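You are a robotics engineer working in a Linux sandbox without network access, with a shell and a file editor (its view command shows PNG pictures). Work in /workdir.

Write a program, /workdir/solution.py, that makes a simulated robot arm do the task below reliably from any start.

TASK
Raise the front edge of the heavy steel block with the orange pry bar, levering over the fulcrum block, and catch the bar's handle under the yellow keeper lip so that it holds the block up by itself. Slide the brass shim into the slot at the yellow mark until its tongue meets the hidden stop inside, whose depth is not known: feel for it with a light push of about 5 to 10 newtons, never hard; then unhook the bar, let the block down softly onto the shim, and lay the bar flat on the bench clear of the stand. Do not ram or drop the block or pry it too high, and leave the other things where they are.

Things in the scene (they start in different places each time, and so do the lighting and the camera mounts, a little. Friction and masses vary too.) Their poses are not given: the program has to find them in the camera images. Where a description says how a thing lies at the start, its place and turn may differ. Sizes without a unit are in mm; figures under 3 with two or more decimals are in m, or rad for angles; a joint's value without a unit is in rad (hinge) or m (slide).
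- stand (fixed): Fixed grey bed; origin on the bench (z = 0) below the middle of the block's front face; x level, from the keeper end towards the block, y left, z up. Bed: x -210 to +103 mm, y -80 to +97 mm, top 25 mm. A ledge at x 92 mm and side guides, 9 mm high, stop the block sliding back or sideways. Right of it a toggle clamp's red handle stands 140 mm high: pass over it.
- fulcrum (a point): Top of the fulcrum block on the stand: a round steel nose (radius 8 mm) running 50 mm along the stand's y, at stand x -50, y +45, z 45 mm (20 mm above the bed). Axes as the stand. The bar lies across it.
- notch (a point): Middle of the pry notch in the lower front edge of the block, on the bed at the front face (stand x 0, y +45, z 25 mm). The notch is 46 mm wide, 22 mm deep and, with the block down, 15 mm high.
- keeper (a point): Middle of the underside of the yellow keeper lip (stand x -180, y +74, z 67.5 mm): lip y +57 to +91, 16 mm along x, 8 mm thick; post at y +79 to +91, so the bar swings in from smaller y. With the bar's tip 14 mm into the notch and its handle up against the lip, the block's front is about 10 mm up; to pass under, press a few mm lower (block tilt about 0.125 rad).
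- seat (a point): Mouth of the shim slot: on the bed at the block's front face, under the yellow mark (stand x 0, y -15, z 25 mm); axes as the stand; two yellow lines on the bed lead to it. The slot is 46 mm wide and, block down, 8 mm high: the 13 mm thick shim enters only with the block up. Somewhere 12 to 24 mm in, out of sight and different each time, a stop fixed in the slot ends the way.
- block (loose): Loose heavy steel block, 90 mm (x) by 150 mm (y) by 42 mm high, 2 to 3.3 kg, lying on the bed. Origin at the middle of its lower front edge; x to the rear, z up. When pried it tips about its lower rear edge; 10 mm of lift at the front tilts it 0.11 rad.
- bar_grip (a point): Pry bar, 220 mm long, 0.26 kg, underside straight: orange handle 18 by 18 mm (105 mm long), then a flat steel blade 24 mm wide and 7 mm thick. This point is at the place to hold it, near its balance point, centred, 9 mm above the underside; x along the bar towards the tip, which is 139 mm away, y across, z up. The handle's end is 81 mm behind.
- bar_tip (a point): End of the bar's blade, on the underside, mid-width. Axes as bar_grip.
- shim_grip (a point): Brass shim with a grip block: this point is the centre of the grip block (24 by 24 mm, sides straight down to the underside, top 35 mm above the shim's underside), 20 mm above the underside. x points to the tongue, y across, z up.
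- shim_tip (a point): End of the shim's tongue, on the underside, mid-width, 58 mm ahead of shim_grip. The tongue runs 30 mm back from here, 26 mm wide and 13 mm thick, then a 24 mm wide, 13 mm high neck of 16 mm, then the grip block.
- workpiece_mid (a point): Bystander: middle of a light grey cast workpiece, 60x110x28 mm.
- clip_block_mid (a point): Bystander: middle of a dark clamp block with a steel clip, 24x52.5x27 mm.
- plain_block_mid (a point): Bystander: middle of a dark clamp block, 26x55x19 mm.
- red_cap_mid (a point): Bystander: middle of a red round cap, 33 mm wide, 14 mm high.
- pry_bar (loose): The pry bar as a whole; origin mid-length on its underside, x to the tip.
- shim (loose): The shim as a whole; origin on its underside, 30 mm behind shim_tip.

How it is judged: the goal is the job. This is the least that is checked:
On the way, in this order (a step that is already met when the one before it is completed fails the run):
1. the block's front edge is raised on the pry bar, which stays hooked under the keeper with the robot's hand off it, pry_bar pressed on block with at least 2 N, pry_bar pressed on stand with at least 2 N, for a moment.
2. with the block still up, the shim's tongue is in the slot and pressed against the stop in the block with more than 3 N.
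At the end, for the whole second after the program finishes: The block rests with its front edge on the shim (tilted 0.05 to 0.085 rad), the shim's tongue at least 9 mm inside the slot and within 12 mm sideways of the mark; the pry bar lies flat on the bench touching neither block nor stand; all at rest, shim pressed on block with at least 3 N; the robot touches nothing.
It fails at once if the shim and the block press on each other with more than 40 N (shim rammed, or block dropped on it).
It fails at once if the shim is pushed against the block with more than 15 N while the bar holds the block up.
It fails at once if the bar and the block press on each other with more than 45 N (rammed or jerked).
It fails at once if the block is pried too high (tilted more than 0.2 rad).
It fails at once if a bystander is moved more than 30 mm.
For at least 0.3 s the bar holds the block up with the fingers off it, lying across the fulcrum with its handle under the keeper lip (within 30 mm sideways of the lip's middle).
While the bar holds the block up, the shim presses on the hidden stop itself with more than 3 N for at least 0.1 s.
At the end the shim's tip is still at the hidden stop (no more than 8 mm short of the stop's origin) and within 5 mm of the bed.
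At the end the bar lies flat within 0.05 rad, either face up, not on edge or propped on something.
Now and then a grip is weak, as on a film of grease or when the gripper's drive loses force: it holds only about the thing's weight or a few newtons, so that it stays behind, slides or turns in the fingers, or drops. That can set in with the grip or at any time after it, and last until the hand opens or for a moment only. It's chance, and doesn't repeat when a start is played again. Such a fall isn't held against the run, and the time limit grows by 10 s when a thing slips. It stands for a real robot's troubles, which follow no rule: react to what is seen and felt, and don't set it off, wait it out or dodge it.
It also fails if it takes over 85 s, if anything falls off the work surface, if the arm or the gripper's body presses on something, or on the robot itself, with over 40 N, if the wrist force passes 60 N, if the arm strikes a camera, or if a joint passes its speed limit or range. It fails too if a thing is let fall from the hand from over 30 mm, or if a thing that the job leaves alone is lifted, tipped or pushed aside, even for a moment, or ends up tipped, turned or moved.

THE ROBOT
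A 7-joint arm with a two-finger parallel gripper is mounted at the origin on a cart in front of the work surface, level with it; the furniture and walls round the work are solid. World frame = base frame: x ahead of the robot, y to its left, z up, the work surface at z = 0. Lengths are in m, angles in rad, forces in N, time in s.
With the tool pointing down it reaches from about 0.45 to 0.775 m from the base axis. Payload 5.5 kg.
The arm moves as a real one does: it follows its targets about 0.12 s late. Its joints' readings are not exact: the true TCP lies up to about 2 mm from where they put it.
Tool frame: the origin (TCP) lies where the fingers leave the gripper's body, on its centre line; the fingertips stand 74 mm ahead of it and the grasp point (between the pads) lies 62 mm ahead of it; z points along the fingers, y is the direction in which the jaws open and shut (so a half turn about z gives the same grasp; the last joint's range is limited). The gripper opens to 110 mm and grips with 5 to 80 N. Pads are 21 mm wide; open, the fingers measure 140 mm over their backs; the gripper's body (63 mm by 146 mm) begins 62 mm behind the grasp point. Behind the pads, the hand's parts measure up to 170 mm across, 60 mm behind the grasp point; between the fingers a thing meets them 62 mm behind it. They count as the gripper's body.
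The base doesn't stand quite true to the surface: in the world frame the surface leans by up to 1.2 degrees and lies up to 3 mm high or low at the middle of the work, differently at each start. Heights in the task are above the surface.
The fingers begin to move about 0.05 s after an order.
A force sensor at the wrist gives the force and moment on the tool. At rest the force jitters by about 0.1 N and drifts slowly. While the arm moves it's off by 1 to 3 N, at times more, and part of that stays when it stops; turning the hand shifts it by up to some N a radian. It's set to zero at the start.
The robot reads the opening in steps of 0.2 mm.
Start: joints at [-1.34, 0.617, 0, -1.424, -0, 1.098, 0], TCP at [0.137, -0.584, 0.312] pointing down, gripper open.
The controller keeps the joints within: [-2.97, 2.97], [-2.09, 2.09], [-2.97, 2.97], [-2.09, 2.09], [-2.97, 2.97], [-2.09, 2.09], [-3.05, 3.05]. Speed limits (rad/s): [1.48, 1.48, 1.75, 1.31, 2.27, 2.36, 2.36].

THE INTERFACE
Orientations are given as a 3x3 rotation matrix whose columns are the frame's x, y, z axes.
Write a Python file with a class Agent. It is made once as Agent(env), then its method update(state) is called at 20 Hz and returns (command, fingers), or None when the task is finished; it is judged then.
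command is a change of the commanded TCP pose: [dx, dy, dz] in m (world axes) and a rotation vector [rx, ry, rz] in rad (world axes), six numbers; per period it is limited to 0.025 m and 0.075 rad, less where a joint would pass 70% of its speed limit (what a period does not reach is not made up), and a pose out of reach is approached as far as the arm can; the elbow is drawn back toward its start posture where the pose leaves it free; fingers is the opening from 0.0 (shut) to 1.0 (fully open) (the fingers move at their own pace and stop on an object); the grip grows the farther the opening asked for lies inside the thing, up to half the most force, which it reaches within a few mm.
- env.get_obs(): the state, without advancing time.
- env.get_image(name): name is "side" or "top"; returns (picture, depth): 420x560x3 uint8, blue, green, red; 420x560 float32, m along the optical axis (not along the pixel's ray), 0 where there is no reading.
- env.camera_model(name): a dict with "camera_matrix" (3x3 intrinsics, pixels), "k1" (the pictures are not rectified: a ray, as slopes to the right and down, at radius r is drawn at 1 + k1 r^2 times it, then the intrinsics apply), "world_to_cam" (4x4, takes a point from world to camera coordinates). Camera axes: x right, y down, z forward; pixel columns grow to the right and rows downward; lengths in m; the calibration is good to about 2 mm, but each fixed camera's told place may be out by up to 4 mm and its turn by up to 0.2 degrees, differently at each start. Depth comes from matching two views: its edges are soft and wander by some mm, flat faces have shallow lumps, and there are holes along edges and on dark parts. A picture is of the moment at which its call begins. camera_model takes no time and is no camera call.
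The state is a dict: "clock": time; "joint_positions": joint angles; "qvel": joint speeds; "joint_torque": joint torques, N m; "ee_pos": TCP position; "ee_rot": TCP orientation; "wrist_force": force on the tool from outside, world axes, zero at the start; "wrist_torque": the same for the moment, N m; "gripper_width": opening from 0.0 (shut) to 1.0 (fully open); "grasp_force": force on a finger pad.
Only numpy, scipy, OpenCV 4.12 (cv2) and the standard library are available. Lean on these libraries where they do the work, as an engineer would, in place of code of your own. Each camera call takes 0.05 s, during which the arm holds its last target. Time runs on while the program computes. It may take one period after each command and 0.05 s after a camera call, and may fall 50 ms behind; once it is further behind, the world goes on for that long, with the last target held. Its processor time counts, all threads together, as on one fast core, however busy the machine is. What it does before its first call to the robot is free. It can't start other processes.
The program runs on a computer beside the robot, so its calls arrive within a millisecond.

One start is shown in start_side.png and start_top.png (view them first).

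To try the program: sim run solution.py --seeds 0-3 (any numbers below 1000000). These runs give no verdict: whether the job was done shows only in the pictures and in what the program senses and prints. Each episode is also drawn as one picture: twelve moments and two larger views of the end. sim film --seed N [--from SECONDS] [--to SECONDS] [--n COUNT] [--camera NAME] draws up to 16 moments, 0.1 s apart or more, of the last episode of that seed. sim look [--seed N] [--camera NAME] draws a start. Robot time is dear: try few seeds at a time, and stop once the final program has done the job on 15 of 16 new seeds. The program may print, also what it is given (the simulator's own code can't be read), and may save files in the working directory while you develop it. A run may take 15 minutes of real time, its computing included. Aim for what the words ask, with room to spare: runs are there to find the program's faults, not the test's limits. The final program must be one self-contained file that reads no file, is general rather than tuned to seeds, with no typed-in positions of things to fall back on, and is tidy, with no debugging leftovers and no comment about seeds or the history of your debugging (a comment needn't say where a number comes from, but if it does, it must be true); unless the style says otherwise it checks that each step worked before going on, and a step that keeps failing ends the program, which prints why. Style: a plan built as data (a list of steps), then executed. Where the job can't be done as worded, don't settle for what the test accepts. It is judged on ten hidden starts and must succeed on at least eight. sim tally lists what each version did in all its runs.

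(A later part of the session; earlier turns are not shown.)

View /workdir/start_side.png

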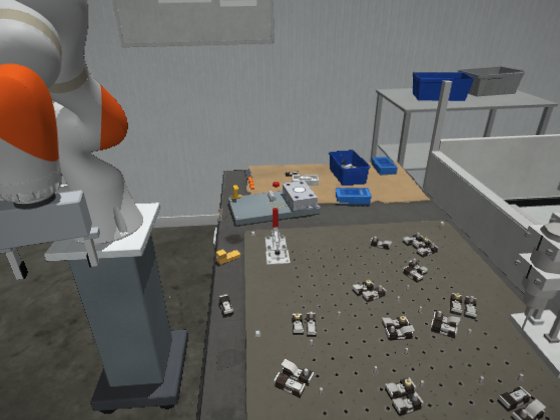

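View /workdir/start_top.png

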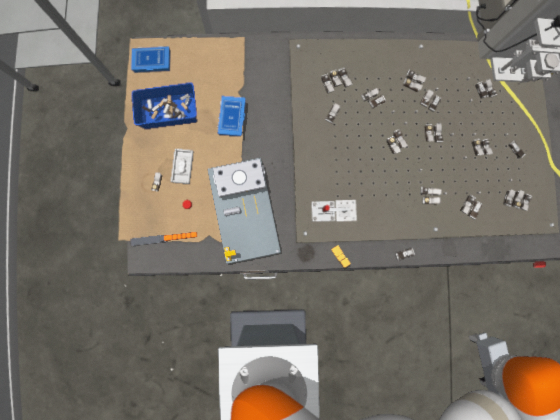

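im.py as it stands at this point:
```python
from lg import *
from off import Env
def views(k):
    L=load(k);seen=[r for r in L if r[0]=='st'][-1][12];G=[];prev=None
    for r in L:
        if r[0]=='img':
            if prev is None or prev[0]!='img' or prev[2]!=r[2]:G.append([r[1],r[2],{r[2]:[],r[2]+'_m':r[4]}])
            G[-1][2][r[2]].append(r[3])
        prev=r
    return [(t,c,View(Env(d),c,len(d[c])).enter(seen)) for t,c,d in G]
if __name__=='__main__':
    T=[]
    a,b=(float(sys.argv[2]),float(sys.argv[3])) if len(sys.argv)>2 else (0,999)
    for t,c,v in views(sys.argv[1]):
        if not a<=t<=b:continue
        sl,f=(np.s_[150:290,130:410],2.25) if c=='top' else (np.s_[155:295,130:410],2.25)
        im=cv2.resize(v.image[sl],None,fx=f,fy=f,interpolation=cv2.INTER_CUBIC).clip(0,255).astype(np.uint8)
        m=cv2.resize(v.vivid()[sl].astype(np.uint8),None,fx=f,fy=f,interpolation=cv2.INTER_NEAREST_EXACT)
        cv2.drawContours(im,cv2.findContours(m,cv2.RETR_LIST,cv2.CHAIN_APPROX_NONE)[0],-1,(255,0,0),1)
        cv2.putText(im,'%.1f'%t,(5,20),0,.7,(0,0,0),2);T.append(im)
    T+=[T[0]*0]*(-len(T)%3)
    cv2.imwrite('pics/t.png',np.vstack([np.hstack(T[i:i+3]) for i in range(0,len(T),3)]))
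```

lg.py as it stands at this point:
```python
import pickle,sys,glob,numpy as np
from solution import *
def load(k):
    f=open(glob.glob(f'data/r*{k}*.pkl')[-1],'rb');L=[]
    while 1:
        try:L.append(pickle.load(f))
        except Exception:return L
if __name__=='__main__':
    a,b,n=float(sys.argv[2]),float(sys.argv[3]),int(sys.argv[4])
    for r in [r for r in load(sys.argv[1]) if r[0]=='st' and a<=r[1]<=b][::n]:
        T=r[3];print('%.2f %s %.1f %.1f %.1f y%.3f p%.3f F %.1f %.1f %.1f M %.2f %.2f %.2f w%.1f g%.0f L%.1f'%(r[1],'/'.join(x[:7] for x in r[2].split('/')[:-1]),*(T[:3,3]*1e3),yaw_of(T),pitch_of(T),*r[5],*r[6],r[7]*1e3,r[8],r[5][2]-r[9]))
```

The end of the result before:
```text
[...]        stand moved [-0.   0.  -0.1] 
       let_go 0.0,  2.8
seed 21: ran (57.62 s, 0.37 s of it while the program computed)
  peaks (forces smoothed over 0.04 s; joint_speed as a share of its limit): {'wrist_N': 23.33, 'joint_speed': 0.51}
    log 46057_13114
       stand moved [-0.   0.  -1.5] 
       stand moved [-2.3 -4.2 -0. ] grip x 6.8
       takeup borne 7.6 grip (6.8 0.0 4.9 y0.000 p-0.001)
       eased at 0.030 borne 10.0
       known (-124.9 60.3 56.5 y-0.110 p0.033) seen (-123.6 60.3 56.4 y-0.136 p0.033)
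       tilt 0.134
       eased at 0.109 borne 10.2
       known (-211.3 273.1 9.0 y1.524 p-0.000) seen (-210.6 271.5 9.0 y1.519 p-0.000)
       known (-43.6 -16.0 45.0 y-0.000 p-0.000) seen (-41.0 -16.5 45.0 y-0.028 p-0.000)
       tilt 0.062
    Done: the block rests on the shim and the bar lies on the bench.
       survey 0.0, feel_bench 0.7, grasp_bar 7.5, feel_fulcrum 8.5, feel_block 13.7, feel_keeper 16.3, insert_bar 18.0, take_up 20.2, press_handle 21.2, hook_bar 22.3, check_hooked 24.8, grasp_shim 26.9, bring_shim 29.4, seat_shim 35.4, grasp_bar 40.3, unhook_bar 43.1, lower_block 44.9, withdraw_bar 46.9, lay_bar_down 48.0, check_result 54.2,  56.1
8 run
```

```bash
cd /workdir; python3 - <<'E'
from im import *
np.set_printoptions(suppress=True,precision=2,linewidth=200)
T=[]
for k,t0 in(('10991',0),('31152',0),('04467',0),('04467',55),('18344',0),('18344',57),('07814',0),('07814',46)):
    v=[v for t,c,v in views(k) if c=='top' and t>t0][0];sl=np.s_[165:280,140:400];f=3.5
    im=cv2.resize(v.image[sl],None,fx=f,fy=f,interpolation=cv2.INTER_CUBIC).clip(0,255).astype(np.uint8)
    m=cv2.resize(v.vivid()[sl].astype(np.uint8),None,fx=f,fy=f,interpolation=cv2.INTER_NEAREST_EXACT)
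    cv2.drawContours(im,cv2.findContours(m,cv2.RETR_LIST,cv2.CHAIN_APPROX_NONE)[0],-1,(255,0,0),1);T.append(im)
    h=v.hsv[185:275,235:400];y=ndimage.binary_erosion((h[...,0]>40)&(h[...,0]<75)&(h[...,1]>.12)&(h[...,2]>.7),iterations=2)
    print(k,t0,y.sum(),np.median(h[y],0),np.median(v.image[185:275,235:400][y],0),'card',np.median(v.hsv[215:228,140:190].reshape(-1,3),0),'bed',v.colours_at(np.array([[[-.14,-.04,.025]]])).ravel(),'plate',np.median(v.hsv[150:190,320:380].reshape(-1,3),0),[round(b.length*1e3) for b in find_blobs(v)])
cv2.imwrite('pics/t.png',np.vstack([np.hstack(T[i:i+2]) for i in range(0,8,2)]))
E
python3 lg.py 07814 34 43.5 6; python3 lg.py 07814 43.5 45.4 2
```

View /workdir/pics/t.png

```text
10991 0 96 [60.    0.39  0.96] [150.67 246.   246.  ] card [32.03  0.34  0.81] bed [226.5  224.   212.65] plate [36.64  0.13  0.56] [107, 72]
31152 0 5 [53.4   0.87  0.96] [ 31.17 221.83 245.33] card [32.71  0.35  0.73] bed [170.08 159.62 155.78] plate [38.49  0.13  0.5 ] [108, 43]
04467 0 79 [57.53  0.51  0.97] [121.67 241.   247.  ] card [32.47  0.35  0.85] bed [207.65 204.34 195.83] plate [33.86  0.15  0.59] [71, 108]
04467 55 65 [53.93  0.57  0.97] [106.5 233.5 247. ] card [32.64  0.35  0.85] bed [209.05 205.17 196.67] plate [33.91  0.15  0.59] [48, 107]
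18344 0 115 [59.05  0.47  0.97] [130. 245. 247.] card [33.    0.34  0.8 ] bed [230.6  225.26 222.41] plate [39.41  0.12  0.55] [105, 75]
18344 57 84 [59.21  0.47  0.97] [129.88 245.   246.75] card [32.99  0.34  0.8 ] bed [230.71 225.32 222.59] plate [39.4   0.12  0.55] [46, 105]
07814 0 85 [49.34  0.57  0.95] [103.   216.67 241.5 ] card [35.2   0.35  0.71] bed [187.65 190.31 182.48] plate [45.44  0.13  0.49] [70, 108]
07814 46 60 [51.35  0.55  0.94] [106.88 218.   239.  ] card [35.25  0.35  0.68] bed [179.77 182.5  175.29] plate [45.23  0.13  0.47] [45, 104]
34.00 bring_s/set_dow/creep -72.1 -16.0 45.3 y0.000 p0.000 F 0.2 -0.1 -1.1 M -0.01 0.04 -0.01 w23.8 g34 L0.5
34.30 bring_s/set_dow/creep -72.1 -16.0 43.7 y0.000 p0.000 F 0.1 -0.2 -1.0 M -0.00 0.03 -0.01 w23.8 g34 L-0.0
34.60 seat_sh/move -72.0 -16.0 43.3 y-0.000 p0.000 F 0.1 0.0 -1.2 M -0.01 0.05 -0.00 w23.8 g34 L0.3
34.90 seat_sh/move -72.0 -16.0 44.0 y0.000 p0.000 F -0.3 -0.1 -1.3 M -0.03 0.05 -0.00 w23.8 g34 L-0.7
35.20 seat_sh/move -66.8 -16.0 44.0 y-0.000 p0.000 F -0.4 -0.0 -1.0 M -0.01 0.01 0.01 w23.8 g34 L-1.1
35.50 seat_sh/move -60.2 -16.0 44.0 y-0.000 p0.000 F -0.4 0.1 -1.2 M -0.01 0.02 0.01 w23.8 g34 L-1.2
35.80 seat_sh/move -53.6 -16.0 44.0 y0.000 p0.000 F -0.0 0.4 -1.6 M -0.00 0.02 0.00 w23.8 g34 L-0.1
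36.10 seat_sh/wait -51.1 -16.0 44.0 y0.000 p0.000 F -0.4 0.0 -1.4 M -0.03 0.01 -0.00 w23.8 g34 L-1.0
36.40 seat_sh/creep -50.4 -16.0 44.0 y0.000 p0.000 F -0.3 0.1 -1.1 M -0.01 0.01 0.00 w23.8 g34 L-0.8
36.70 seat_sh/creep -49.1 -16.0 44.0 y0.000 p0.000 F -0.4 0.0 -1.0 M -0.02 0.03 0.00 w23.8 g34 L-0.8
37.00 seat_sh/creep -47.7 -16.0 44.0 y0.000 p0.000 F -0.6 0.3 -1.4 M -0.01 0.00 0.01 w23.8 g34 L-1.5
37.30 seat_sh/creep -46.4 -16.0 44.0 y0.000 p0.000 F -0.2 0.4 -1.2 M -0.03 0.02 0.01 w23.8 g34 L-0.3
37.60 seat_sh/creep -45.0 -16.0 44.0 y0.000 p0.000 F -0.1 0.1 -1.3 M -0.02 0.03 0.00 w23.8 g34 L-0.1
37.90 seat_sh/creep -43.7 -16.0 44.0 y0.000 p0.000 F -0.2 -0.1 -1.0 M -0.02 0.02 0.01 w23.8 g34 L-0.3
38.20 seat_sh/creep -42.3 -16.0 44.0 y0.000 p0.000 F -0.3 0.3 -1.2 M -0.02 0.02 0.01 w23.8 g34 L-0.5
38.50 seat_sh/creep -41.0 -16.0 44.0 y0.000 p0.000 F -0.3 0.3 -1.2 M -0.02 0.02 0.00 w23.8 g34 L-0.7
38.80 seat_sh/creep -39.6 -16.0 44.0 y0.000 p0.000 F -0.3 0.3 -1.3 M -0.02 0.03 0.02 w23.8 g34 L-0.3
39.10 seat_sh/creep -38.3 -16.0 44.0 y0.000 p0.000 F -0.3 0.3 -1.2 M -0.01 0.02 0.02 w23.8 g34 L-0.5
39.40 seat_sh/creep -37.0 -16.0 44.0 y-0.000 p0.000 F 0.3 0.1 -1.2 M -0.03 0.03 0.00 w23.8 g34 L1.1
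39.70 seat_sh/creep -35.6 -16.0 44.0 y0.000 p0.000 F -0.1 0.1 -1.2 M -0.03 0.03 0.00 w23.8 g34 L0.2
40.00 seat_sh/creep -34.3 -16.0 44.0 y0.000 p0.000 F -0.7 0.2 -1.2 M -0.03 0.15 0.01 w23.8 g34 L0.2
40.30 seat_sh -34.3 -16.0 44.0 y0.000 p0.000 F 0.0 0.1 -1.4 M -0.02 0.04 -0.00 w23.8 g34 L0.7
40.60 seat_sh -33.8 -16.0 43.9 y-0.000 p0.001 F -3.2 0.1 -0.2 M 0.01 0.56 0.02 w23.8 g34 L-0.3
40.90 seat_sh -33.3 -16.0 43.9 y0.000 p0.001 F -3.1 0.3 -0.1 M -0.02 0.55 0.02 w23.8 g34 L-0.3
41.20 seat_sh -32.9 -16.0 43.9 y0.000 p0.001 F -3.2 0.4 -0.1 M -0.02 0.55 0.03 w23.8 g34 L-0.2
41.50 seat_sh -32.4 -16.0 43.9 y0.000 p0.001 F -3.4 0.4 -0.1 M -0.02 0.55 0.05 w23.8 g34 L-0.2
41.80 seat_sh -32.0 -16.0 43.9 y0.000 p0.001 F -3.3 0.3 0.0 M -0.01 0.56 0.02 w23.8 g34 L-0.1
42.10 seat_sh -31.6 -16.0 43.9 y-0.000 p0.001 F -3.3 0.5 -0.1 M -0.02 0.55 0.03 w23.8 g34 L-0.2
42.40 seat_sh -31.1 -16.0 43.9 y-0.000 p0.001 F -3.2 0.4 -0.2 M -0.02 0.55 0.02 w23.8 g34 L-0.3
42.70 seat_sh -30.7 -16.0 43.9 y-0.000 p0.001 F -3.3 0.4 -0.1 M -0.02 0.57 0.02 w23.8 g34 L-0.3
43.00 seat_sh -30.2 -16.0 43.9 y-0.000 p0.001 F -3.2 -0.0 -0.2 M -0.02 0.57 0.01 w23.8 g34 L-0.3
43.30 seat_sh -29.8 -16.0 43.9 y-0.000 p0.001 F -3.1 -0.2 -0.1 M -0.02 0.56 0.02 w23.8 g34 L-0.2
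43.50 seat_sh -29.5 -16.0 43.9 y-0.000 p0.001 F -3.3 -0.0 0.2 M -0.01 0.58 0.01 w23.8 g34 L0.1
43.60 seat_sh -29.3 -16.0 43.9 y-0.000 p0.001 F -3.4 -0.2 0.3 M -0.02 0.58 0.00 w23.8 g34 L0.2
43.70 seat_sh -29.2 -16.0 43.9 y-0.000 p0.001 F -3.4 -0.1 0.3 M -0.03 0.57 0.01 w23.8 g34 L0.1
43.80 seat_sh -29.0 -16.0 43.9 y-0.000 p0.001 F -3.2 -0.1 0.3 M -0.02 0.58 0.04 w23.8 g34 L0.2
43.90 seat_sh -28.9 -16.0 43.9 y-0.000 p0.001 F -3.1 -0.0 0.5 M -0.03 0.58 0.00 w23.8 g34 L0.4
44.00 seat_sh -28.7 -16.0 44.0 y0.000 p0.001 F -3.2 -0.2 0.5 M -0.02 0.58 0.00 w23.8 g34 L0.4
44.10 seat_sh -28.6 -16.0 43.9 y-0.000 p0.001 F -3.8 -0.3 1.2 M -0.02 0.70 0.02 w23.8 g40 L1.0
44.20 seat_sh -28.5 -16.0 44.0 y-0.000 p0.001 F -5.2 -0.2 2.3 M 0.02 0.95 0.01 w23.8 g40 L2.1
44.30 seat_sh -28.5 -16.0 43.9 y-0.000 p0.001 F -5.8 -0.4 2.8 M -0.02 1.07 0.02 w23.8 g40 L2.7
44.40 seat_sh -28.4 -16.0 43.9 y-0.000 p0.001 F -6.2 -0.3 3.0 M -0.01 1.10 0.01 w23.8 g40 L2.8
44.50 seat_sh -28.4 -16.0 43.9 y-0.000 p0.001 F -6.3 -0.6 3.1 M -0.02 1.12 0.03 w23.8 g40 L3.0
44.60 seat_sh -28.3 -16.0 43.9 y-0.000 p0.001 F -6.3 -0.4 3.1 M -0.03 1.14 0.03 w23.8 g40 L2.9
44.70 seat_sh/move -28.3 -16.0 43.9 y-0.000 p0.001 F -6.4 -0.5 3.4 M -0.03 1.16 0.02 w23.8 g40 L3.3
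44.80 seat_sh/move -28.3 -16.0 43.9 y-0.000 p0.001 F -6.3 -0.4 13.9 M 0.06 1.15 0.03 w23.8 g40 L13.7
44.90 refind_/let_go/wait -28.3 -16.1 43.8 y-0.000 p0.000 F -5.6 -0.4 18.5 M 0.05 1.10 0.00 w23.8 g40 L18.4
45.00 refind_/let_go/wait -28.4 -16.1 43.9 y-0.000 p0.001 F -2.9 -0.3 4.4 M -0.00 0.56 0.01 w23.8 g40 L4.2
45.10 refind_/let_go/wait -28.4 -16.0 43.9 y-0.000 p0.001 F -2.7 -0.2 3.3 M 0.01 0.47 0.00 w23.8 g40 L3.2
45.20 refind_/let_go/release/wait -28.4 -16.1 43.9 y-0.000 p0.002 F -2.5 -0.1 3.1 M 0.00 0.43 0.01 w23.8 g40 L2.9
45.30 refind_/let_go/release/wait -28.3 -16.0 43.9 y-0.000 p0.001 F -0.0 0.1 0.1 M -0.02 0.01 -0.00 w29.1 g0 L-0.0
45.40 refind_/let_go/release/wait -28.3 -16.0 43.9 y-0.000 p0.001 F -0.1 -0.1 0.2 M -0.03 0.00 0.01 w32.6 g0 L0.1
```

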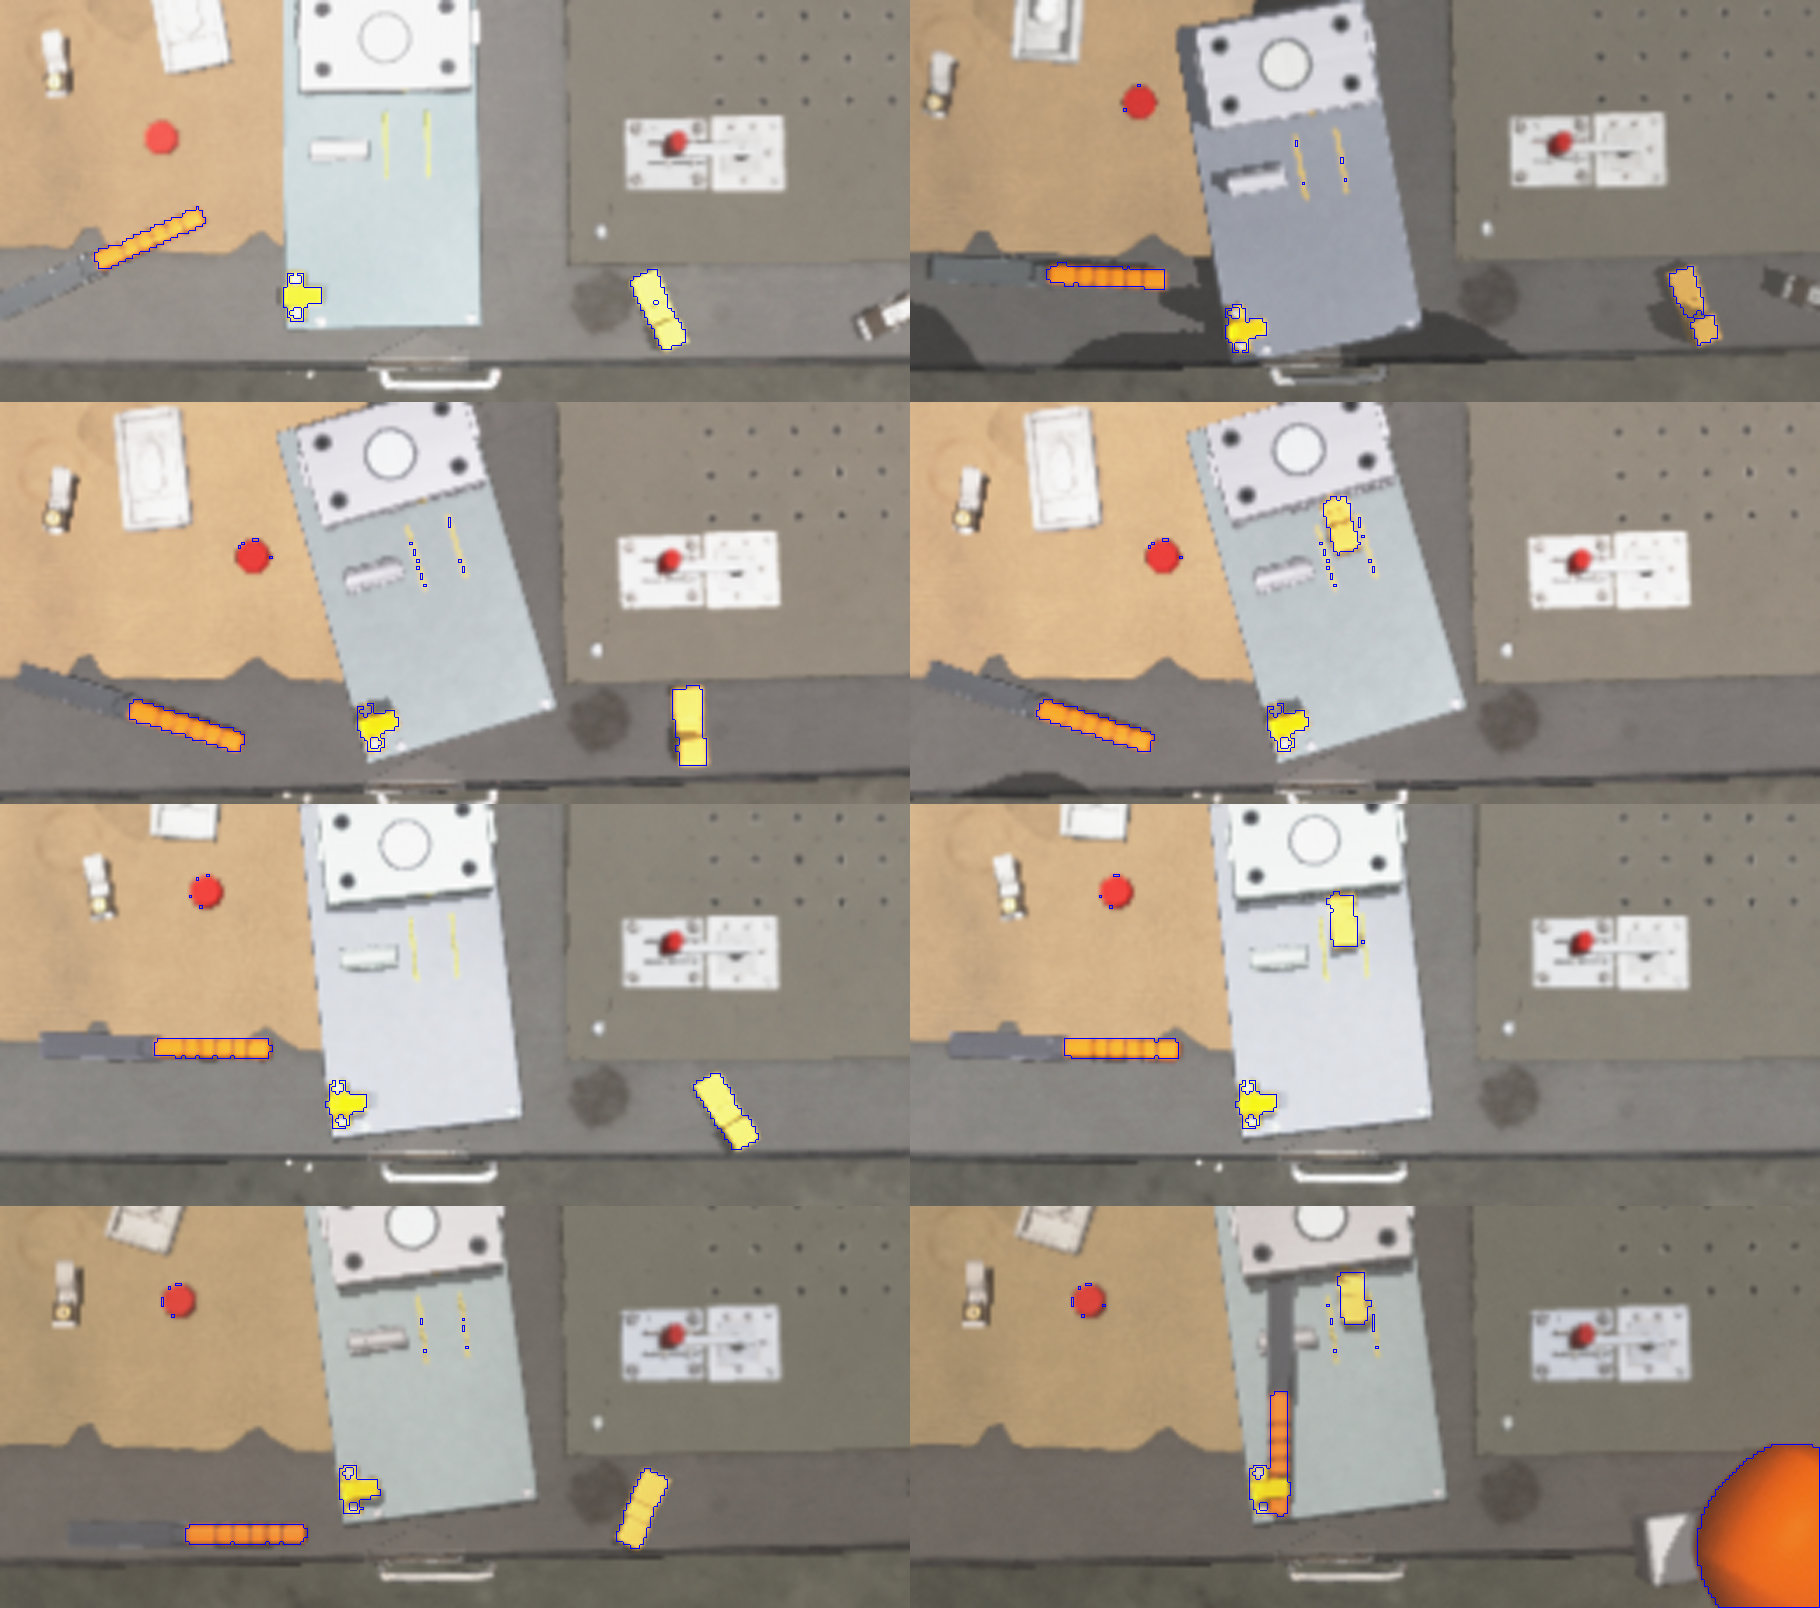

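```bash
cd /workdir && sed -n 1,520p solution.py
```

```bash
cd /workdir && sed -n 520,1160p solution.py
```

```bash
cd /workdir && cat parts/devtail.py; cat v7.py; cat v6.py; cat im.py; cat inj.py; ls -la data | head -80
```

```text
"""Pry up a steel block, hook the bar, set a shim under the block and put the bar away.

The top camera places the bar and the shim relative to the stand; light touches then place
the stand relative to the arm. Poses are 4x4 matrices in the stand's frame unless noted.
The job is the list PLAN at the end of this file, which Agent executes.
"""
from collections import Counter, deque, namedtuple
from itertools import combinations, product

import cv2
import numpy as np
from numpy.linalg import inv, norm
from scipy import ndimage
from scipy.optimize import least_squares
from scipy.spatial.transform import Rotation

MM = 1e-3


class StepFailed(Exception):
    """A step's check was not met."""


class Blocked(StepFailed):
    """A move ran into something."""


def require(condition, complaint):
    if not condition:
        raise StepFailed(complaint)


# ---------------------------------------------------------------------------- geometry

def pose(xyz=(0, 0, 0), yaw=0.0, pitch=0.0, roll=0.0):
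    """4x4 pose; a positive pitch dips the x axis."""
    T = np.eye(4)
    T[:3, :3] = Rotation.from_euler("ZYX", [yaw, pitch, roll]).as_matrix()
    T[:3, 3] = xyz
    return T


def shift(x=0.0, y=0.0, z=0.0):
    return pose((x, y, z))


def at_height(T, z):
    return shift(z=z - T[2, 3]) @ T


def apply(T, points):
    return np.asarray(points) @ T[:3, :3].T + T[:3, 3]


def yaw_of(T):
    return np.arctan2(T[1, 0], T[0, 0])


def pitch_of(T):
    return -np.arcsin(T[2, 0])


def bearing_of(T):
    return np.arctan2(T[1, 3], T[0, 3])


def box(xs, ys, zs):
    """Corners of a box whose limits are given in mm; the first is lowest, the last highest."""
    return np.array(list(product(xs, ys, zs))) * MM


def over(corners, points, margin=0.0):
    """Which points lie within a box's plan view."""
    plan = np.asarray(points)[..., :2]
    return ((plan > corners[0, :2] - margin) & (plan < corners[-1, :2] + margin)).all(-1)


def line(start, end, count):
    """Points along a line whose ends are given in mm."""
    return np.linspace(start, end, count) * MM


# The stand and the block, in the stand's frame.
BED = box((-210, 103), (-80, 97), (0, 25))
BLOCK = box((0, 90), (-75, 75), (25, 67))
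FULCRUM = box((-58, -42), (20, 70), (25, 45))
FULCRUM_CREST = box((-53, -47), (20, 70), (25, 45))
NOTCH = box((0, 22), (22, 68), (25, 40))
LIP = box((-188, -172), (57, 91), (67.5, 75.5))
KEEPER_FOOT = box((-203, -157), (77, 95), (25, 30))
BED_TOP = BED[-1, 2]
NOSE_AXIS, NOSE_RADIUS = np.array([-50, 45, 37]) * MM, 8 * MM
SLOT_Y = -15 * MM
STOP_DEPTHS = 12 * MM, 24 * MM
CLAMP_HEIGHT = 140 * MM
WORK_RADIUS = 0.65      # nothing farther than this from the stand matters

# The bar and the shim, in the frames of bar_grip and shim_grip.
Thing = namedtuple("Thing", [
    "name",
    "shape",        # boxes that make up the coloured part
    "hull",         # box round the whole
    "tip",
    "width",        # between the fingers
    "grip",         # the hand's usual pose on it
    "other_grips",  # (along, up) from there in mm, for when it lies hemmed in
    "mark",         # a coloured spot clear of the fingers
    "hue",          # the highest hue of that spot's shaded side, in degrees
])
BAR = Thing(
    "bar", shape=[box((-81, 24), (-9, 9), (-9, 9))], hull=box((-81, 139), (-12, 12), (-9, 9)),
    tip=np.array([139, 0, -9]) * MM, width=18 * MM, grip=shift(x=3 * MM, z=5 * MM),
    other_grips=[(6, 0), (-6, 0), (-12, 0), (0, 5), (-24, 0), (-36, 0), (-46, 0)],
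    mark=(-72 * MM, 0, 0), hue=36)
SHIM = Thing(
    "shim", shape=[box((-12, 12), (-12, 12), (-20, 15)), box((-12, 58), (-13, 13), (-20, -7))],
    hull=box((-12, 58), (-13, 13), (-20, 15)), tip=np.array([58, 0, -20]) * MM, width=24 * MM,
    grip=shift(z=-2 * MM), other_grips=[(0, 17), (0, 22)], mark=(52 * MM, 0, -12 * MM), hue=70)
BAR_WEIGHT = 0.26 * 9.81
BAR_BALANCE = 10 * MM

# How the bar is worked on the fulcrum.
BITE = 13 * MM          # depth of the tip in the notch with the bar level
ENTRY_PITCH = 0.295     # the blade is midway between the bed and the notch's roof, block down
EXIT_PITCH = 0.22       # the same with the block on the shim
DOWN_PITCH = 0.245      # the blade touches the roof, block down
SHIMMED_PITCH = 0.105   # the same with the block on the shim
HOOKED_PITCH = 0.033    # the handle is up against the lip
PASS_PITCH = 0.005      # the handle passes under the lip
TAKE_UP = 0.015         # the turn past DOWN_PITCH by which the block's weight is felt
LEVER_ARM = 72 * MM     # from the fulcrum to the hand
SINK = 0.2 * MM         # allows for the give of the pads under load
FREE_YAW, HOOKED_YAW = 0.035, -0.11


def lever(pitch, yaw, bite=BITE, lift=0.0):
    """Pose of the bar on the fulcrum's nose (or `lift` above it), aimed at the notch."""
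    overhang = bite - NOSE_AXIS[0] - NOSE_RADIUS * pitch
    return (pose(NOSE_AXIS, pitch=pitch) @ pose((overhang, 0, NOSE_RADIUS + lift), yaw=yaw)
            @ pose(-BAR.tip))


def rocked(T, angle):
    """A pose turned about the fulcrum's nose; a positive angle raises the handle's side."""
    return pose(NOSE_AXIS, pitch=angle) @ pose(-NOSE_AXIS) @ T @ shift(x=-NOSE_RADIUS * angle)


def shim_in_lane(depth, lift=0.0):
    """Pose of the shim on the bed, in line with the slot, with its tip `depth` inside."""
    return shift(depth, SLOT_Y - MM, BED_TOP + lift) @ pose(-SHIM.tip)


def at_slot(shim):
    x, y, z = apply(shim, SHIM.tip)
    return x > -16 * MM and abs(y - SLOT_Y) < 11 * MM and abs(z - BED_TOP) < 3 * MM


def in_notch(bar):
    x, y, z = apply(bar, BAR.tip)
    return 2 * MM < x < 27 * MM and NOTCH[0, 1] < y < NOTCH[-1, 1] and z < 55 * MM


def under_lip(bar, overlap=-1.5 * MM):
    """Whether the bar is hooked; by default a handle within seeing error of the lip counts."""
    _, y, z = apply(bar, (-60 * MM, 9 * MM, 9 * MM))
    return in_notch(bar) and y > LIP[0, 1] + overlap and z < LIP[0, 2] + 6 * MM


def lying_loose(flat):
    """Pose of a bar with a given plan view that lies on whatever is beneath it."""
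    along = np.arange(BAR.hull[0, 0], BAR.hull[-1, 0], 2 * MM)
    ground = np.zeros_like(along)
    for part, side in product((BED, FULCRUM_CREST, BLOCK), (-8 * MM, 8 * MM)):
        ground[over(part, apply(flat, [(s, side, 0) for s in along]))] = part[-1, 2]
    # It rests on the highest chord between two edges or ends that spans its balance point.
    steps = np.flatnonzero(np.diff(ground))
    supports = sorted({0, len(along) - 1, *steps, *(steps + 1)})
    chords = [np.polyfit(along[[i, j]], ground[[i, j]], 1) for i, j in combinations(supports, 2)
              if along[i] < BAR_BALANCE < along[j]]
    slope, height = max(chords, key=lambda chord: np.polyval(chord, BAR_BALANCE))
    return at_height(flat @ pose(pitch=-np.arctan(slope)), height - BAR.tip[2])


def on_fulcrum(flat, pitch):
    """Pose of a bar with a given plan view that lies across the fulcrum at a given pitch."""
    z = (NOSE_AXIS[2] + (NOSE_RADIUS - BAR.tip[2]) / np.cos(pitch)
         + (NOSE_AXIS[0] - flat[0, 3]) * np.tan(pitch))
    return pose((*flat[:2, 3], z), pitch=pitch) @ pose(yaw=yaw_of(flat))


def bar_poses(flat, block_up):
    """The ways in which a bar with a given plan view can be at rest."""
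    levered = on_fulcrum(flat, HOOKED_PITCH)
    if not (block_up and under_lip(levered)):
        levered = on_fulcrum(flat, SHIMMED_PITCH if block_up else DOWN_PITCH)
    if under_lip(levered):
        return [levered]
    return [levered, lying_loose(flat)] if in_notch(levered) else [lying_loose(flat)]


# ------------------------------------------------------------------------------ vision

class View:
    """Averaged pictures of one camera, with projections to and from a chosen frame."""

    def __init__(self, env, name, frames):
        shots = [env.get_image(name) for _ in range(frames)]
        depths = np.array([depth for _, depth in shots])
        readings = (depths > 0).sum(0)
        self.depth = np.where(readings > 0, depths.sum(0) / np.maximum(readings, 1), np.nan)
        self.image = np.mean([image for image, _ in shots], axis=0, dtype=np.float32)
        self.hsv = cv2.cvtColor(self.image / 255, cv2.COLOR_BGR2HSV)
        model = env.camera_model(name)
        self.K, self.k1 = np.array(model["camera_matrix"]), model["k1"]
        self.to_cam = np.array(model["world_to_cam"])

    def enter(self, frame):
        """Work from now on in `frame`, which is given in the present one."""
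        self.to_cam = self.to_cam @ frame
        return self

    def project(self, points):
        cam = apply(self.to_cam, points)
        slopes = cam[..., :2] / cam[..., 2:]
        slopes = slopes * (1 + self.k1 * (slopes ** 2).sum(-1, keepdims=True))
        return slopes * np.diag(self.K)[:2] + self.K[:2, 2]

    def unproject(self, rows, cols, depths):
        pixels = np.c_[cols, rows].astype(float)[:, None]
        slopes = cv2.undistortPoints(pixels, self.K, np.array([self.k1, 0, 0, 0]))[:, 0]
        rays = np.c_[slopes, np.ones(len(slopes))]
        return apply(inv(self.to_cam), rays * np.reshape(depths, (-1, 1)))

    def cloud(self, mask=True):
        """The 3D points of all the pixels in a mask that have a reading."""
        rows, cols = np.nonzero(mask & np.isfinite(self.depth))
        return self.unproject(rows, cols, self.depth[rows, cols]) if len(rows) else np.empty((0, 3))

    def heights_at(self, points):
        """Measured heights at the pixels where the 3D points are drawn (NaN for no reading)."""
        limit = np.array(self.depth.shape[::-1]) - 1
        cols, rows = np.clip(np.rint(self.project(points)).astype(int), 0, limit).T
        return self.unproject(rows, cols, self.depth[rows, cols])[:, 2]

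    def colours_at(self, points):
        """Colours, interpolated, where a 2D array of 3D points is drawn."""
        return cv2.remap(self.image, self.project(points).astype(np.float32), None, cv2.INTER_LINEAR)

    def silhouette(self, boxes):
        mask = np.zeros(self.depth.shape, np.uint8)
        for corners in boxes:
            cv2.fillConvexPoly(mask, cv2.convexHull(np.rint(self.project(corners)).astype(np.int32)), 1)
        return mask > 0

    def vivid(self):
        """Mask of the orange, brass and yellow pixels; glare makes them paler but yellower."""
        hue, saturation, value = cv2.split(self.hsv)
        least = np.interp(hue, [30, 38, 50], [0.52, 0.48, 0.35])
        return (hue > 12) & (hue < 70) & (saturation > least) & (value > 0.25)


def surface_slope(view):
    """(dz/dx, dz/dy) of the work surface in the world, from its largest grey flat."""
    points = view.cloud(view.hsv[..., 1] < 0.28)[::13]
    points = points[(np.abs(points[:, 2]) < 0.045) & (points[:, 0] > 0.3)]
    terms = np.c_[points[:, :2], np.ones(len(points))]
    plane = np.array([0, 0, np.median(points[:, 2])])
    for scale in (6 * MM, 3 * MM):
        plane = least_squares(lambda p: terms @ p - points[:, 2], plane, lambda p: terms.copy(),
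                              loss="arctan", f_scale=scale).x
    return plane[:2]


def rough_stand(view):
    """Planar pose of the stand, from matching its relief against a height map."""
    cell, half = 5 * MM, 130
    points = view.cloud()
    points = points[(np.abs(points[:, :2]).max(1) < (half - 1) * cell) & (points[:, 2] > -0.04)]
    cols, rows = np.rint(points[:, :2] / cell).astype(int).T + half
    heights = np.zeros((2 * half, 2 * half), np.float32)
    heights[rows, cols] = np.minimum(points[:, 2], 0.15)
    low, high = BED[0, :2] - 20 * MM, BED[-1, :2] + 20 * MM
    grid = np.dstack(np.meshgrid(np.arange(low[0], high[0], cell), np.arange(low[1], high[1], cell)))
    relief = np.zeros(grid.shape[:2], np.float32)
    for part in (BED, BLOCK):
        relief[over(part, grid)] = part[-1, 2]
    matches = []
    for degrees in range(-90, 91, 4):
        turn = cv2.getRotationMatrix2D((half, half), degrees, 1)
        turned = cv2.warpAffine(heights, turn, heights.shape)
        squares = cv2.matchTemplate(turned, relief, cv2.TM_SQDIFF) / relief.size
        means = cv2.matchTemplate(turned, np.ones_like(relief), cv2.TM_CCORR) / relief.size
        variance, _, at, _ = cv2.minMaxLoc(squares - (means - relief.mean()) ** 2)
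        origin = (np.array(at) - half) * cell - low
        matches.append((np.sqrt(variance), pose(yaw=np.radians(degrees)) @ shift(*origin)))
    error, stand = min(matches, key=lambda match: match[0])
    require(error < 14 * MM, "the stand is not in view")
    return stand


def find_stand(view):
    """Pose of the stand in the view's frame, which must be level with the bench."""
    stand = rough_stand(view)
    free_bed = box(range(-190, -80, 4), range(-60, 35, 4), [25])
    stand[2, 3] = np.nanmedian(view.heights_at(apply(stand, free_bed))) - BED_TOP
    # The bed is bluer than all round it: its edges are where that channel falls off.
    points = np.vstack([line((-145, 97, 25), (95, 97, 25), 35),
                        line((-195, -80, 25), (-10, -80, 25), 35),
                        line((-210, -65, 25), (-210, 45, 25), 35)])
    normals = np.repeat([(0, 1, 0), (0, -1, 0), (-1, 0, 0)], 35, axis=0)
    terms = np.c_[normals[:, :2], np.cross(points, normals)[:, 2]]
    for reach in (14 * MM, 6 * MM):
        steps = np.arange(-reach, reach, 0.25 * MM)
        blue = view.colours_at(apply(stand, points[:, None] + steps[:, None] * normals[:, None]))[..., 0]
        offsets = steps[ndimage.gaussian_filter1d(blue, 6, order=1).argmin(1)]
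        fit = least_squares(lambda p: terms @ p - offsets, np.zeros(3), loss="soft_l1", f_scale=MM)
        stand = stand @ pose((*fit.x[:2], 0), yaw=fit.x[2])
    require(np.median(np.abs(fit.fun)) < 2 * MM, "the bed's outline does not fit the picture")
    return stand


Blob = namedtuple("Blob", "outline pose length")
NARROW_SHORTFALL = 5 * MM   # soft depth edges make a narrow thing look this much lower
HANDLE_OR_SHIM = 86 * MM    # a length between the shim's and the handle's


def find_blobs(view):
    """The coloured patches near the bench other than the keeper, with their middles and long axes."""
    vivid = ndimage.binary_opening(view.vivid(), np.ones((3, 3)))
    keeper = ndimage.binary_dilation(view.silhouette([LIP, KEEPER_FOOT]), iterations=2)
    hidden = keeper | ndimage.binary_dilation(view.silhouette([BLOCK]), iterations=2)
    count, labels, stats, _ = cv2.connectedComponentsWithStats(vivid.astype(np.uint8))
    blobs = []
    for label in range(1, count):
        if not 70 < stats[label, cv2.CC_STAT_AREA] < 500:
            continue
        mask = labels == label
        depths = view.depth[mask & ~keeper & np.isfinite(view.depth)]
        outline = np.vstack([np.argwhere(np.diff(mask, axis=0) & ~hidden[1:])[:, ::-1] + (0, 0.5),
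                             np.argwhere(np.diff(mask, axis=1) & ~hidden[:, 1:])[:, ::-1] + (0.5, 0)])
        if len(depths) < 50 or len(outline) < 20:
            continue
        points = view.unproject(*np.nonzero(mask & ~keeper), np.median(depths))
        middle = points.mean(0)
        if -0.02 < middle[2] < 0.12 and norm(middle) < WORK_RADIUS:
            axis = np.linalg.eigh(np.cov(points[:, :2].T))[1][:, -1]
            length = np.ptp(view.unproject(*np.nonzero(mask), np.median(depths))[:, :2] @ axis)
            blobs.append(Blob(outline, pose(middle, yaw=np.arctan2(axis[1], axis[0])), length))
    return blobs


def outline_distance(view, shape, T, pixels):
    """Signed distance of pixels from the outline of a union of boxes at pose T."""
    distances = []
    for corners in shape:
        drawn = view.project(apply(T, corners))
        hull = drawn[cv2.convexHull(drawn.astype(np.float32), returnPoints=False)[:, 0]]
        sides = np.roll(hull, -1, 0) - hull
        normals = sides[:, ::-1] * (1, -1) / norm(sides, axis=1, keepdims=True)
        distances.append((pixels @ normals.T - (hull * normals).sum(1)).max(1))
    return np.min(distances, 0)


def fit_outline(view, thing, guess, blob):
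    """Slide and turn a thing on the level until it covers a blob: (error in pixels, pose)."""
    def moved(p):
        return pose(guess[:3, 3] + (p[0], p[1], 0), yaw=p[2]) @ pose(-guess[:3, 3]) @ guess

    fit = least_squares(lambda p: outline_distance(view, thing.shape, moved(p), blob.outline),
                        np.zeros(3), x_scale=(0.01, 0.01, 0.2), loss="soft_l1", max_nfev=8)
    return np.sqrt(np.mean(fit.fun ** 2)), moved(fit.x)


def both_ways(view, thing, blobs):
    """The blob that has a thing's outline, and the thing's level pose for either heading."""
    corners = np.vstack(thing.shape)
    origin = shift(-(corners[:, 0].min() + corners[:, 0].max()) / 2, 0, -5 * MM)
    fits = [[fit_outline(view, thing, blob.pose @ pose(yaw=yaw) @ origin, blob) for yaw in (0, np.pi)]
            for blob in blobs]
    errors = [min(error for error, _ in pair) for pair in fits]
    require(min(errors, default=np.inf) < 0.85, f"the {thing.name} is not to be seen")
    best = np.argmin(errors)
    return blobs[best], [T for _, T in fits[best]]


def bar_misfit(view, bar):
    """How badly a pose of the bar explains the heights along it and the look of the blade."""
    height_error = 0.0
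    for top in apply(bar, [line((-40, 0, 9), (15, 0, 9), 20), line((60, 0, -2), (115, 0, -2), 20)]):
        height_error += abs(np.nanmedian(view.heights_at(top) - top[:, 2]) + NARROW_SHORTFALL)
    strips = [line((40, y, -2), (130, y, -2), 30) for y in (0, -19, 19)]
    blade, right, left = view.colours_at(apply(bar, strips))
    stands_out = np.minimum(norm(blade - right, axis=1), norm(blade - left, axis=1)) > 7
    steely = (blade[:, 0] > 0.9 * blade[:, 2]) & (blade.max(1) < 190)
    return height_error / (60 * MM) - np.mean(stands_out & steely)


def find_bar(view, blobs, block_up):
    """Pose of the bar, from its handle's outline and the ways in which it can be at rest."""
    blob, headings = both_ways(view, BAR, [blob for blob in blobs if blob.length > HANDLE_OR_SHIM])
    poses = [fit_outline(view, BAR, guess, blob)[1]
             for flat in headings for guess in bar_poses(flat, block_up)]
    return min(poses, key=lambda bar: bar_misfit(view, bar))


def find_shim(view, blobs):
    """Pose of the shim, which must be upright: its grip block is the higher end."""
    def rise(shim):
        if over(BLOCK, shim[:3, 3], 20 * MM):
            return -np.inf
        grip_block = view.heights_at(apply(shim, line((-6, 0, 15), (6, 0, 15), 5)))
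        tongue = view.heights_at(apply(shim, line((30, 0, -7), (52, 0, -7), 8)))
        tongue_hidden = over(BLOCK, apply(shim, SHIM.tip), 8 * MM)
        return np.nanmedian(grip_block) - (BED_TOP + 13 * MM if tongue_hidden else np.nanmedian(tongue))

    blob, headings = both_ways(view, SHIM, [blob for blob in blobs if blob.length < HANDLE_OR_SHIM])
    shim = max(headings, key=rise)
    require(rise(shim) > 6 * MM, "the shim is not upright")
    ground = BED_TOP if over(BED, apply(shim, (15 * MM, 0, 0))) else 0
    return fit_outline(view, SHIM, at_height(shim, ground - SHIM.tip[2]), blob)[1]


def block_height(view):
    """Measured height of the front half of the block's top."""
    return np.nanmean(view.heights_at(box(range(15, 46, 3), range(-60, 61, 3), [70])))


def find_obstacles(view, loose):
    """Points on whatever stands on the bench, except the (thing, pose) pairs in `loose`."""
    points = view.cloud()[::2]
    points = points[(points[:, 2] > 20 * MM) & (points[:, 2] < 0.17) & (norm(points, axis=1) < WORK_RADIUS)]
    points = points[~over(BED, points, 8 * MM)]
    for thing, T in loose:
        points = points[~over(thing.hull, apply(inv(T), points), 12 * MM)]
    # Depth rounds off the clamp's thin red handle, so that gets its known height.
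    hue, saturation, _ = cv2.split(view.hsv)
    red = view.cloud(((hue < 10) | (hue > 345)) & (saturation > 0.5))
    clamp = red[(red[:, 2] > 0.05) & (red[:, 2] < 0.17)] * (1, 1, 0) + (0, 0, CLAMP_HEIGHT)
    stand = [list(product(*np.linspace(part[0, :2], part[-1, :2], 12).T, [part[-1, 2]]))
             for part in (BED, FULCRUM, LIP, BLOCK + (0, 0, 10 * MM))]
    return np.vstack([points, clamp, *stand])


# ------------------------------------------------------------------------------ motion

PERIOD = 0.05
LAG = 0.12
FULL_OPENING = 110 * MM
NEAREST_REACH, MID_REACH = 0.44, 0.6
SWING_RADIUS = 0.56     # turns an angle about the base into a length, for timing
# The hand's frame is at the grasp point, with z up the fingers and the jaws along y.
HAND_IN_TOOL = pose((0, 0, 62 * MM), pitch=np.pi)
FINGER = box((-11, 11), (0, 15), (-12, 62))     # the left one, shut
GRIPPER_BODY = box((-32, 32), (-85, 85), (60, 160))
SENSOR = (0, 0, 0.185)  # the point about which the wrist moment is read (measured)
HAND_MOMENT = 1.44      # N m of that moment per unit sine of the empty hand's tilt (measured)
CLEAR_HEIGHT = CLAMP_HEIGHT + 40 * MM

Pace = namedtuple("Pace", "speed turn_rate acceleration")
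FAST = Pace(0.42, 0.9, 1.4)
CARRY = Pace(0.2, 1.0, 0.7)
CLOSE = Pace(0.05, 0.5, 0.3)
GENTLE = Pace(0.022, 0.22, 0.2)


class Arm:
    """Guarded moves of the hand. Each is a generator that yields once per control period."""

    def __init__(self, state):
        self.state = state
        self.stand = np.eye(4)              # the stand's pose in the world, as the arm finds it
        self.target = self.sent = self.hand()
        self.opening = FULL_OPENING
        self.watch = None                   # a check to be made every period

    def hand(self):
        tool = np.eye(4)
        tool[:3, :3], tool[:3, 3] = self.state["ee_rot"], self.state["ee_pos"]
        return inv(self.stand) @ tool @ HAND_IN_TOOL

    def aim(self):
        return inv(self.stand) @ self.target

    def force(self):
        return self.stand[:3, :3].T @ self.state["wrist_force"]

    def moment_about(self, point):
        """Pitching moment on the hand about a point, less that of the hand's own weight."""
        hand = self.hand()
        at_sensor = self.stand[:3, :3].T @ self.state["wrist_torque"]
        moment = at_sensor + np.cross(apply(hand, SENSOR) - point, self.force())
        return moment[1] + HAND_MOMENT * hand[0, 2]

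    def width(self):
        return self.state["gripper_width"] * FULL_OPENING

    def command(self):
        """What to send to the controller in order to reach the present target."""
        old, new = self.sent @ inv(HAND_IN_TOOL), self.target @ inv(HAND_IN_TOOL)
        self.sent = self.target
        turn = Rotation.from_matrix(new[:3, :3] @ old[:3, :3].T).as_rotvec()
        return np.r_[new[:3, 3] - old[:3, 3], turn], self.opening / FULL_OPENING

    def tick(self, target):
        self.target = self.stand @ target
        yield
        if self.watch:
            self.watch()

    def wait(self, seconds):
        """Hold still; returns the mean force over the last few periods."""
        forces = deque(maxlen=3)
        for _ in range(round(seconds / PERIOD)):
            yield from self.tick(self.aim())
            forces.append(self.force())
        return np.mean(forces, axis=0)

    def path(self, waypoints, pace, swing=False):
        """Poses, one per period, through blended waypoints: straight, or swinging round the base."""
        knots = []
```

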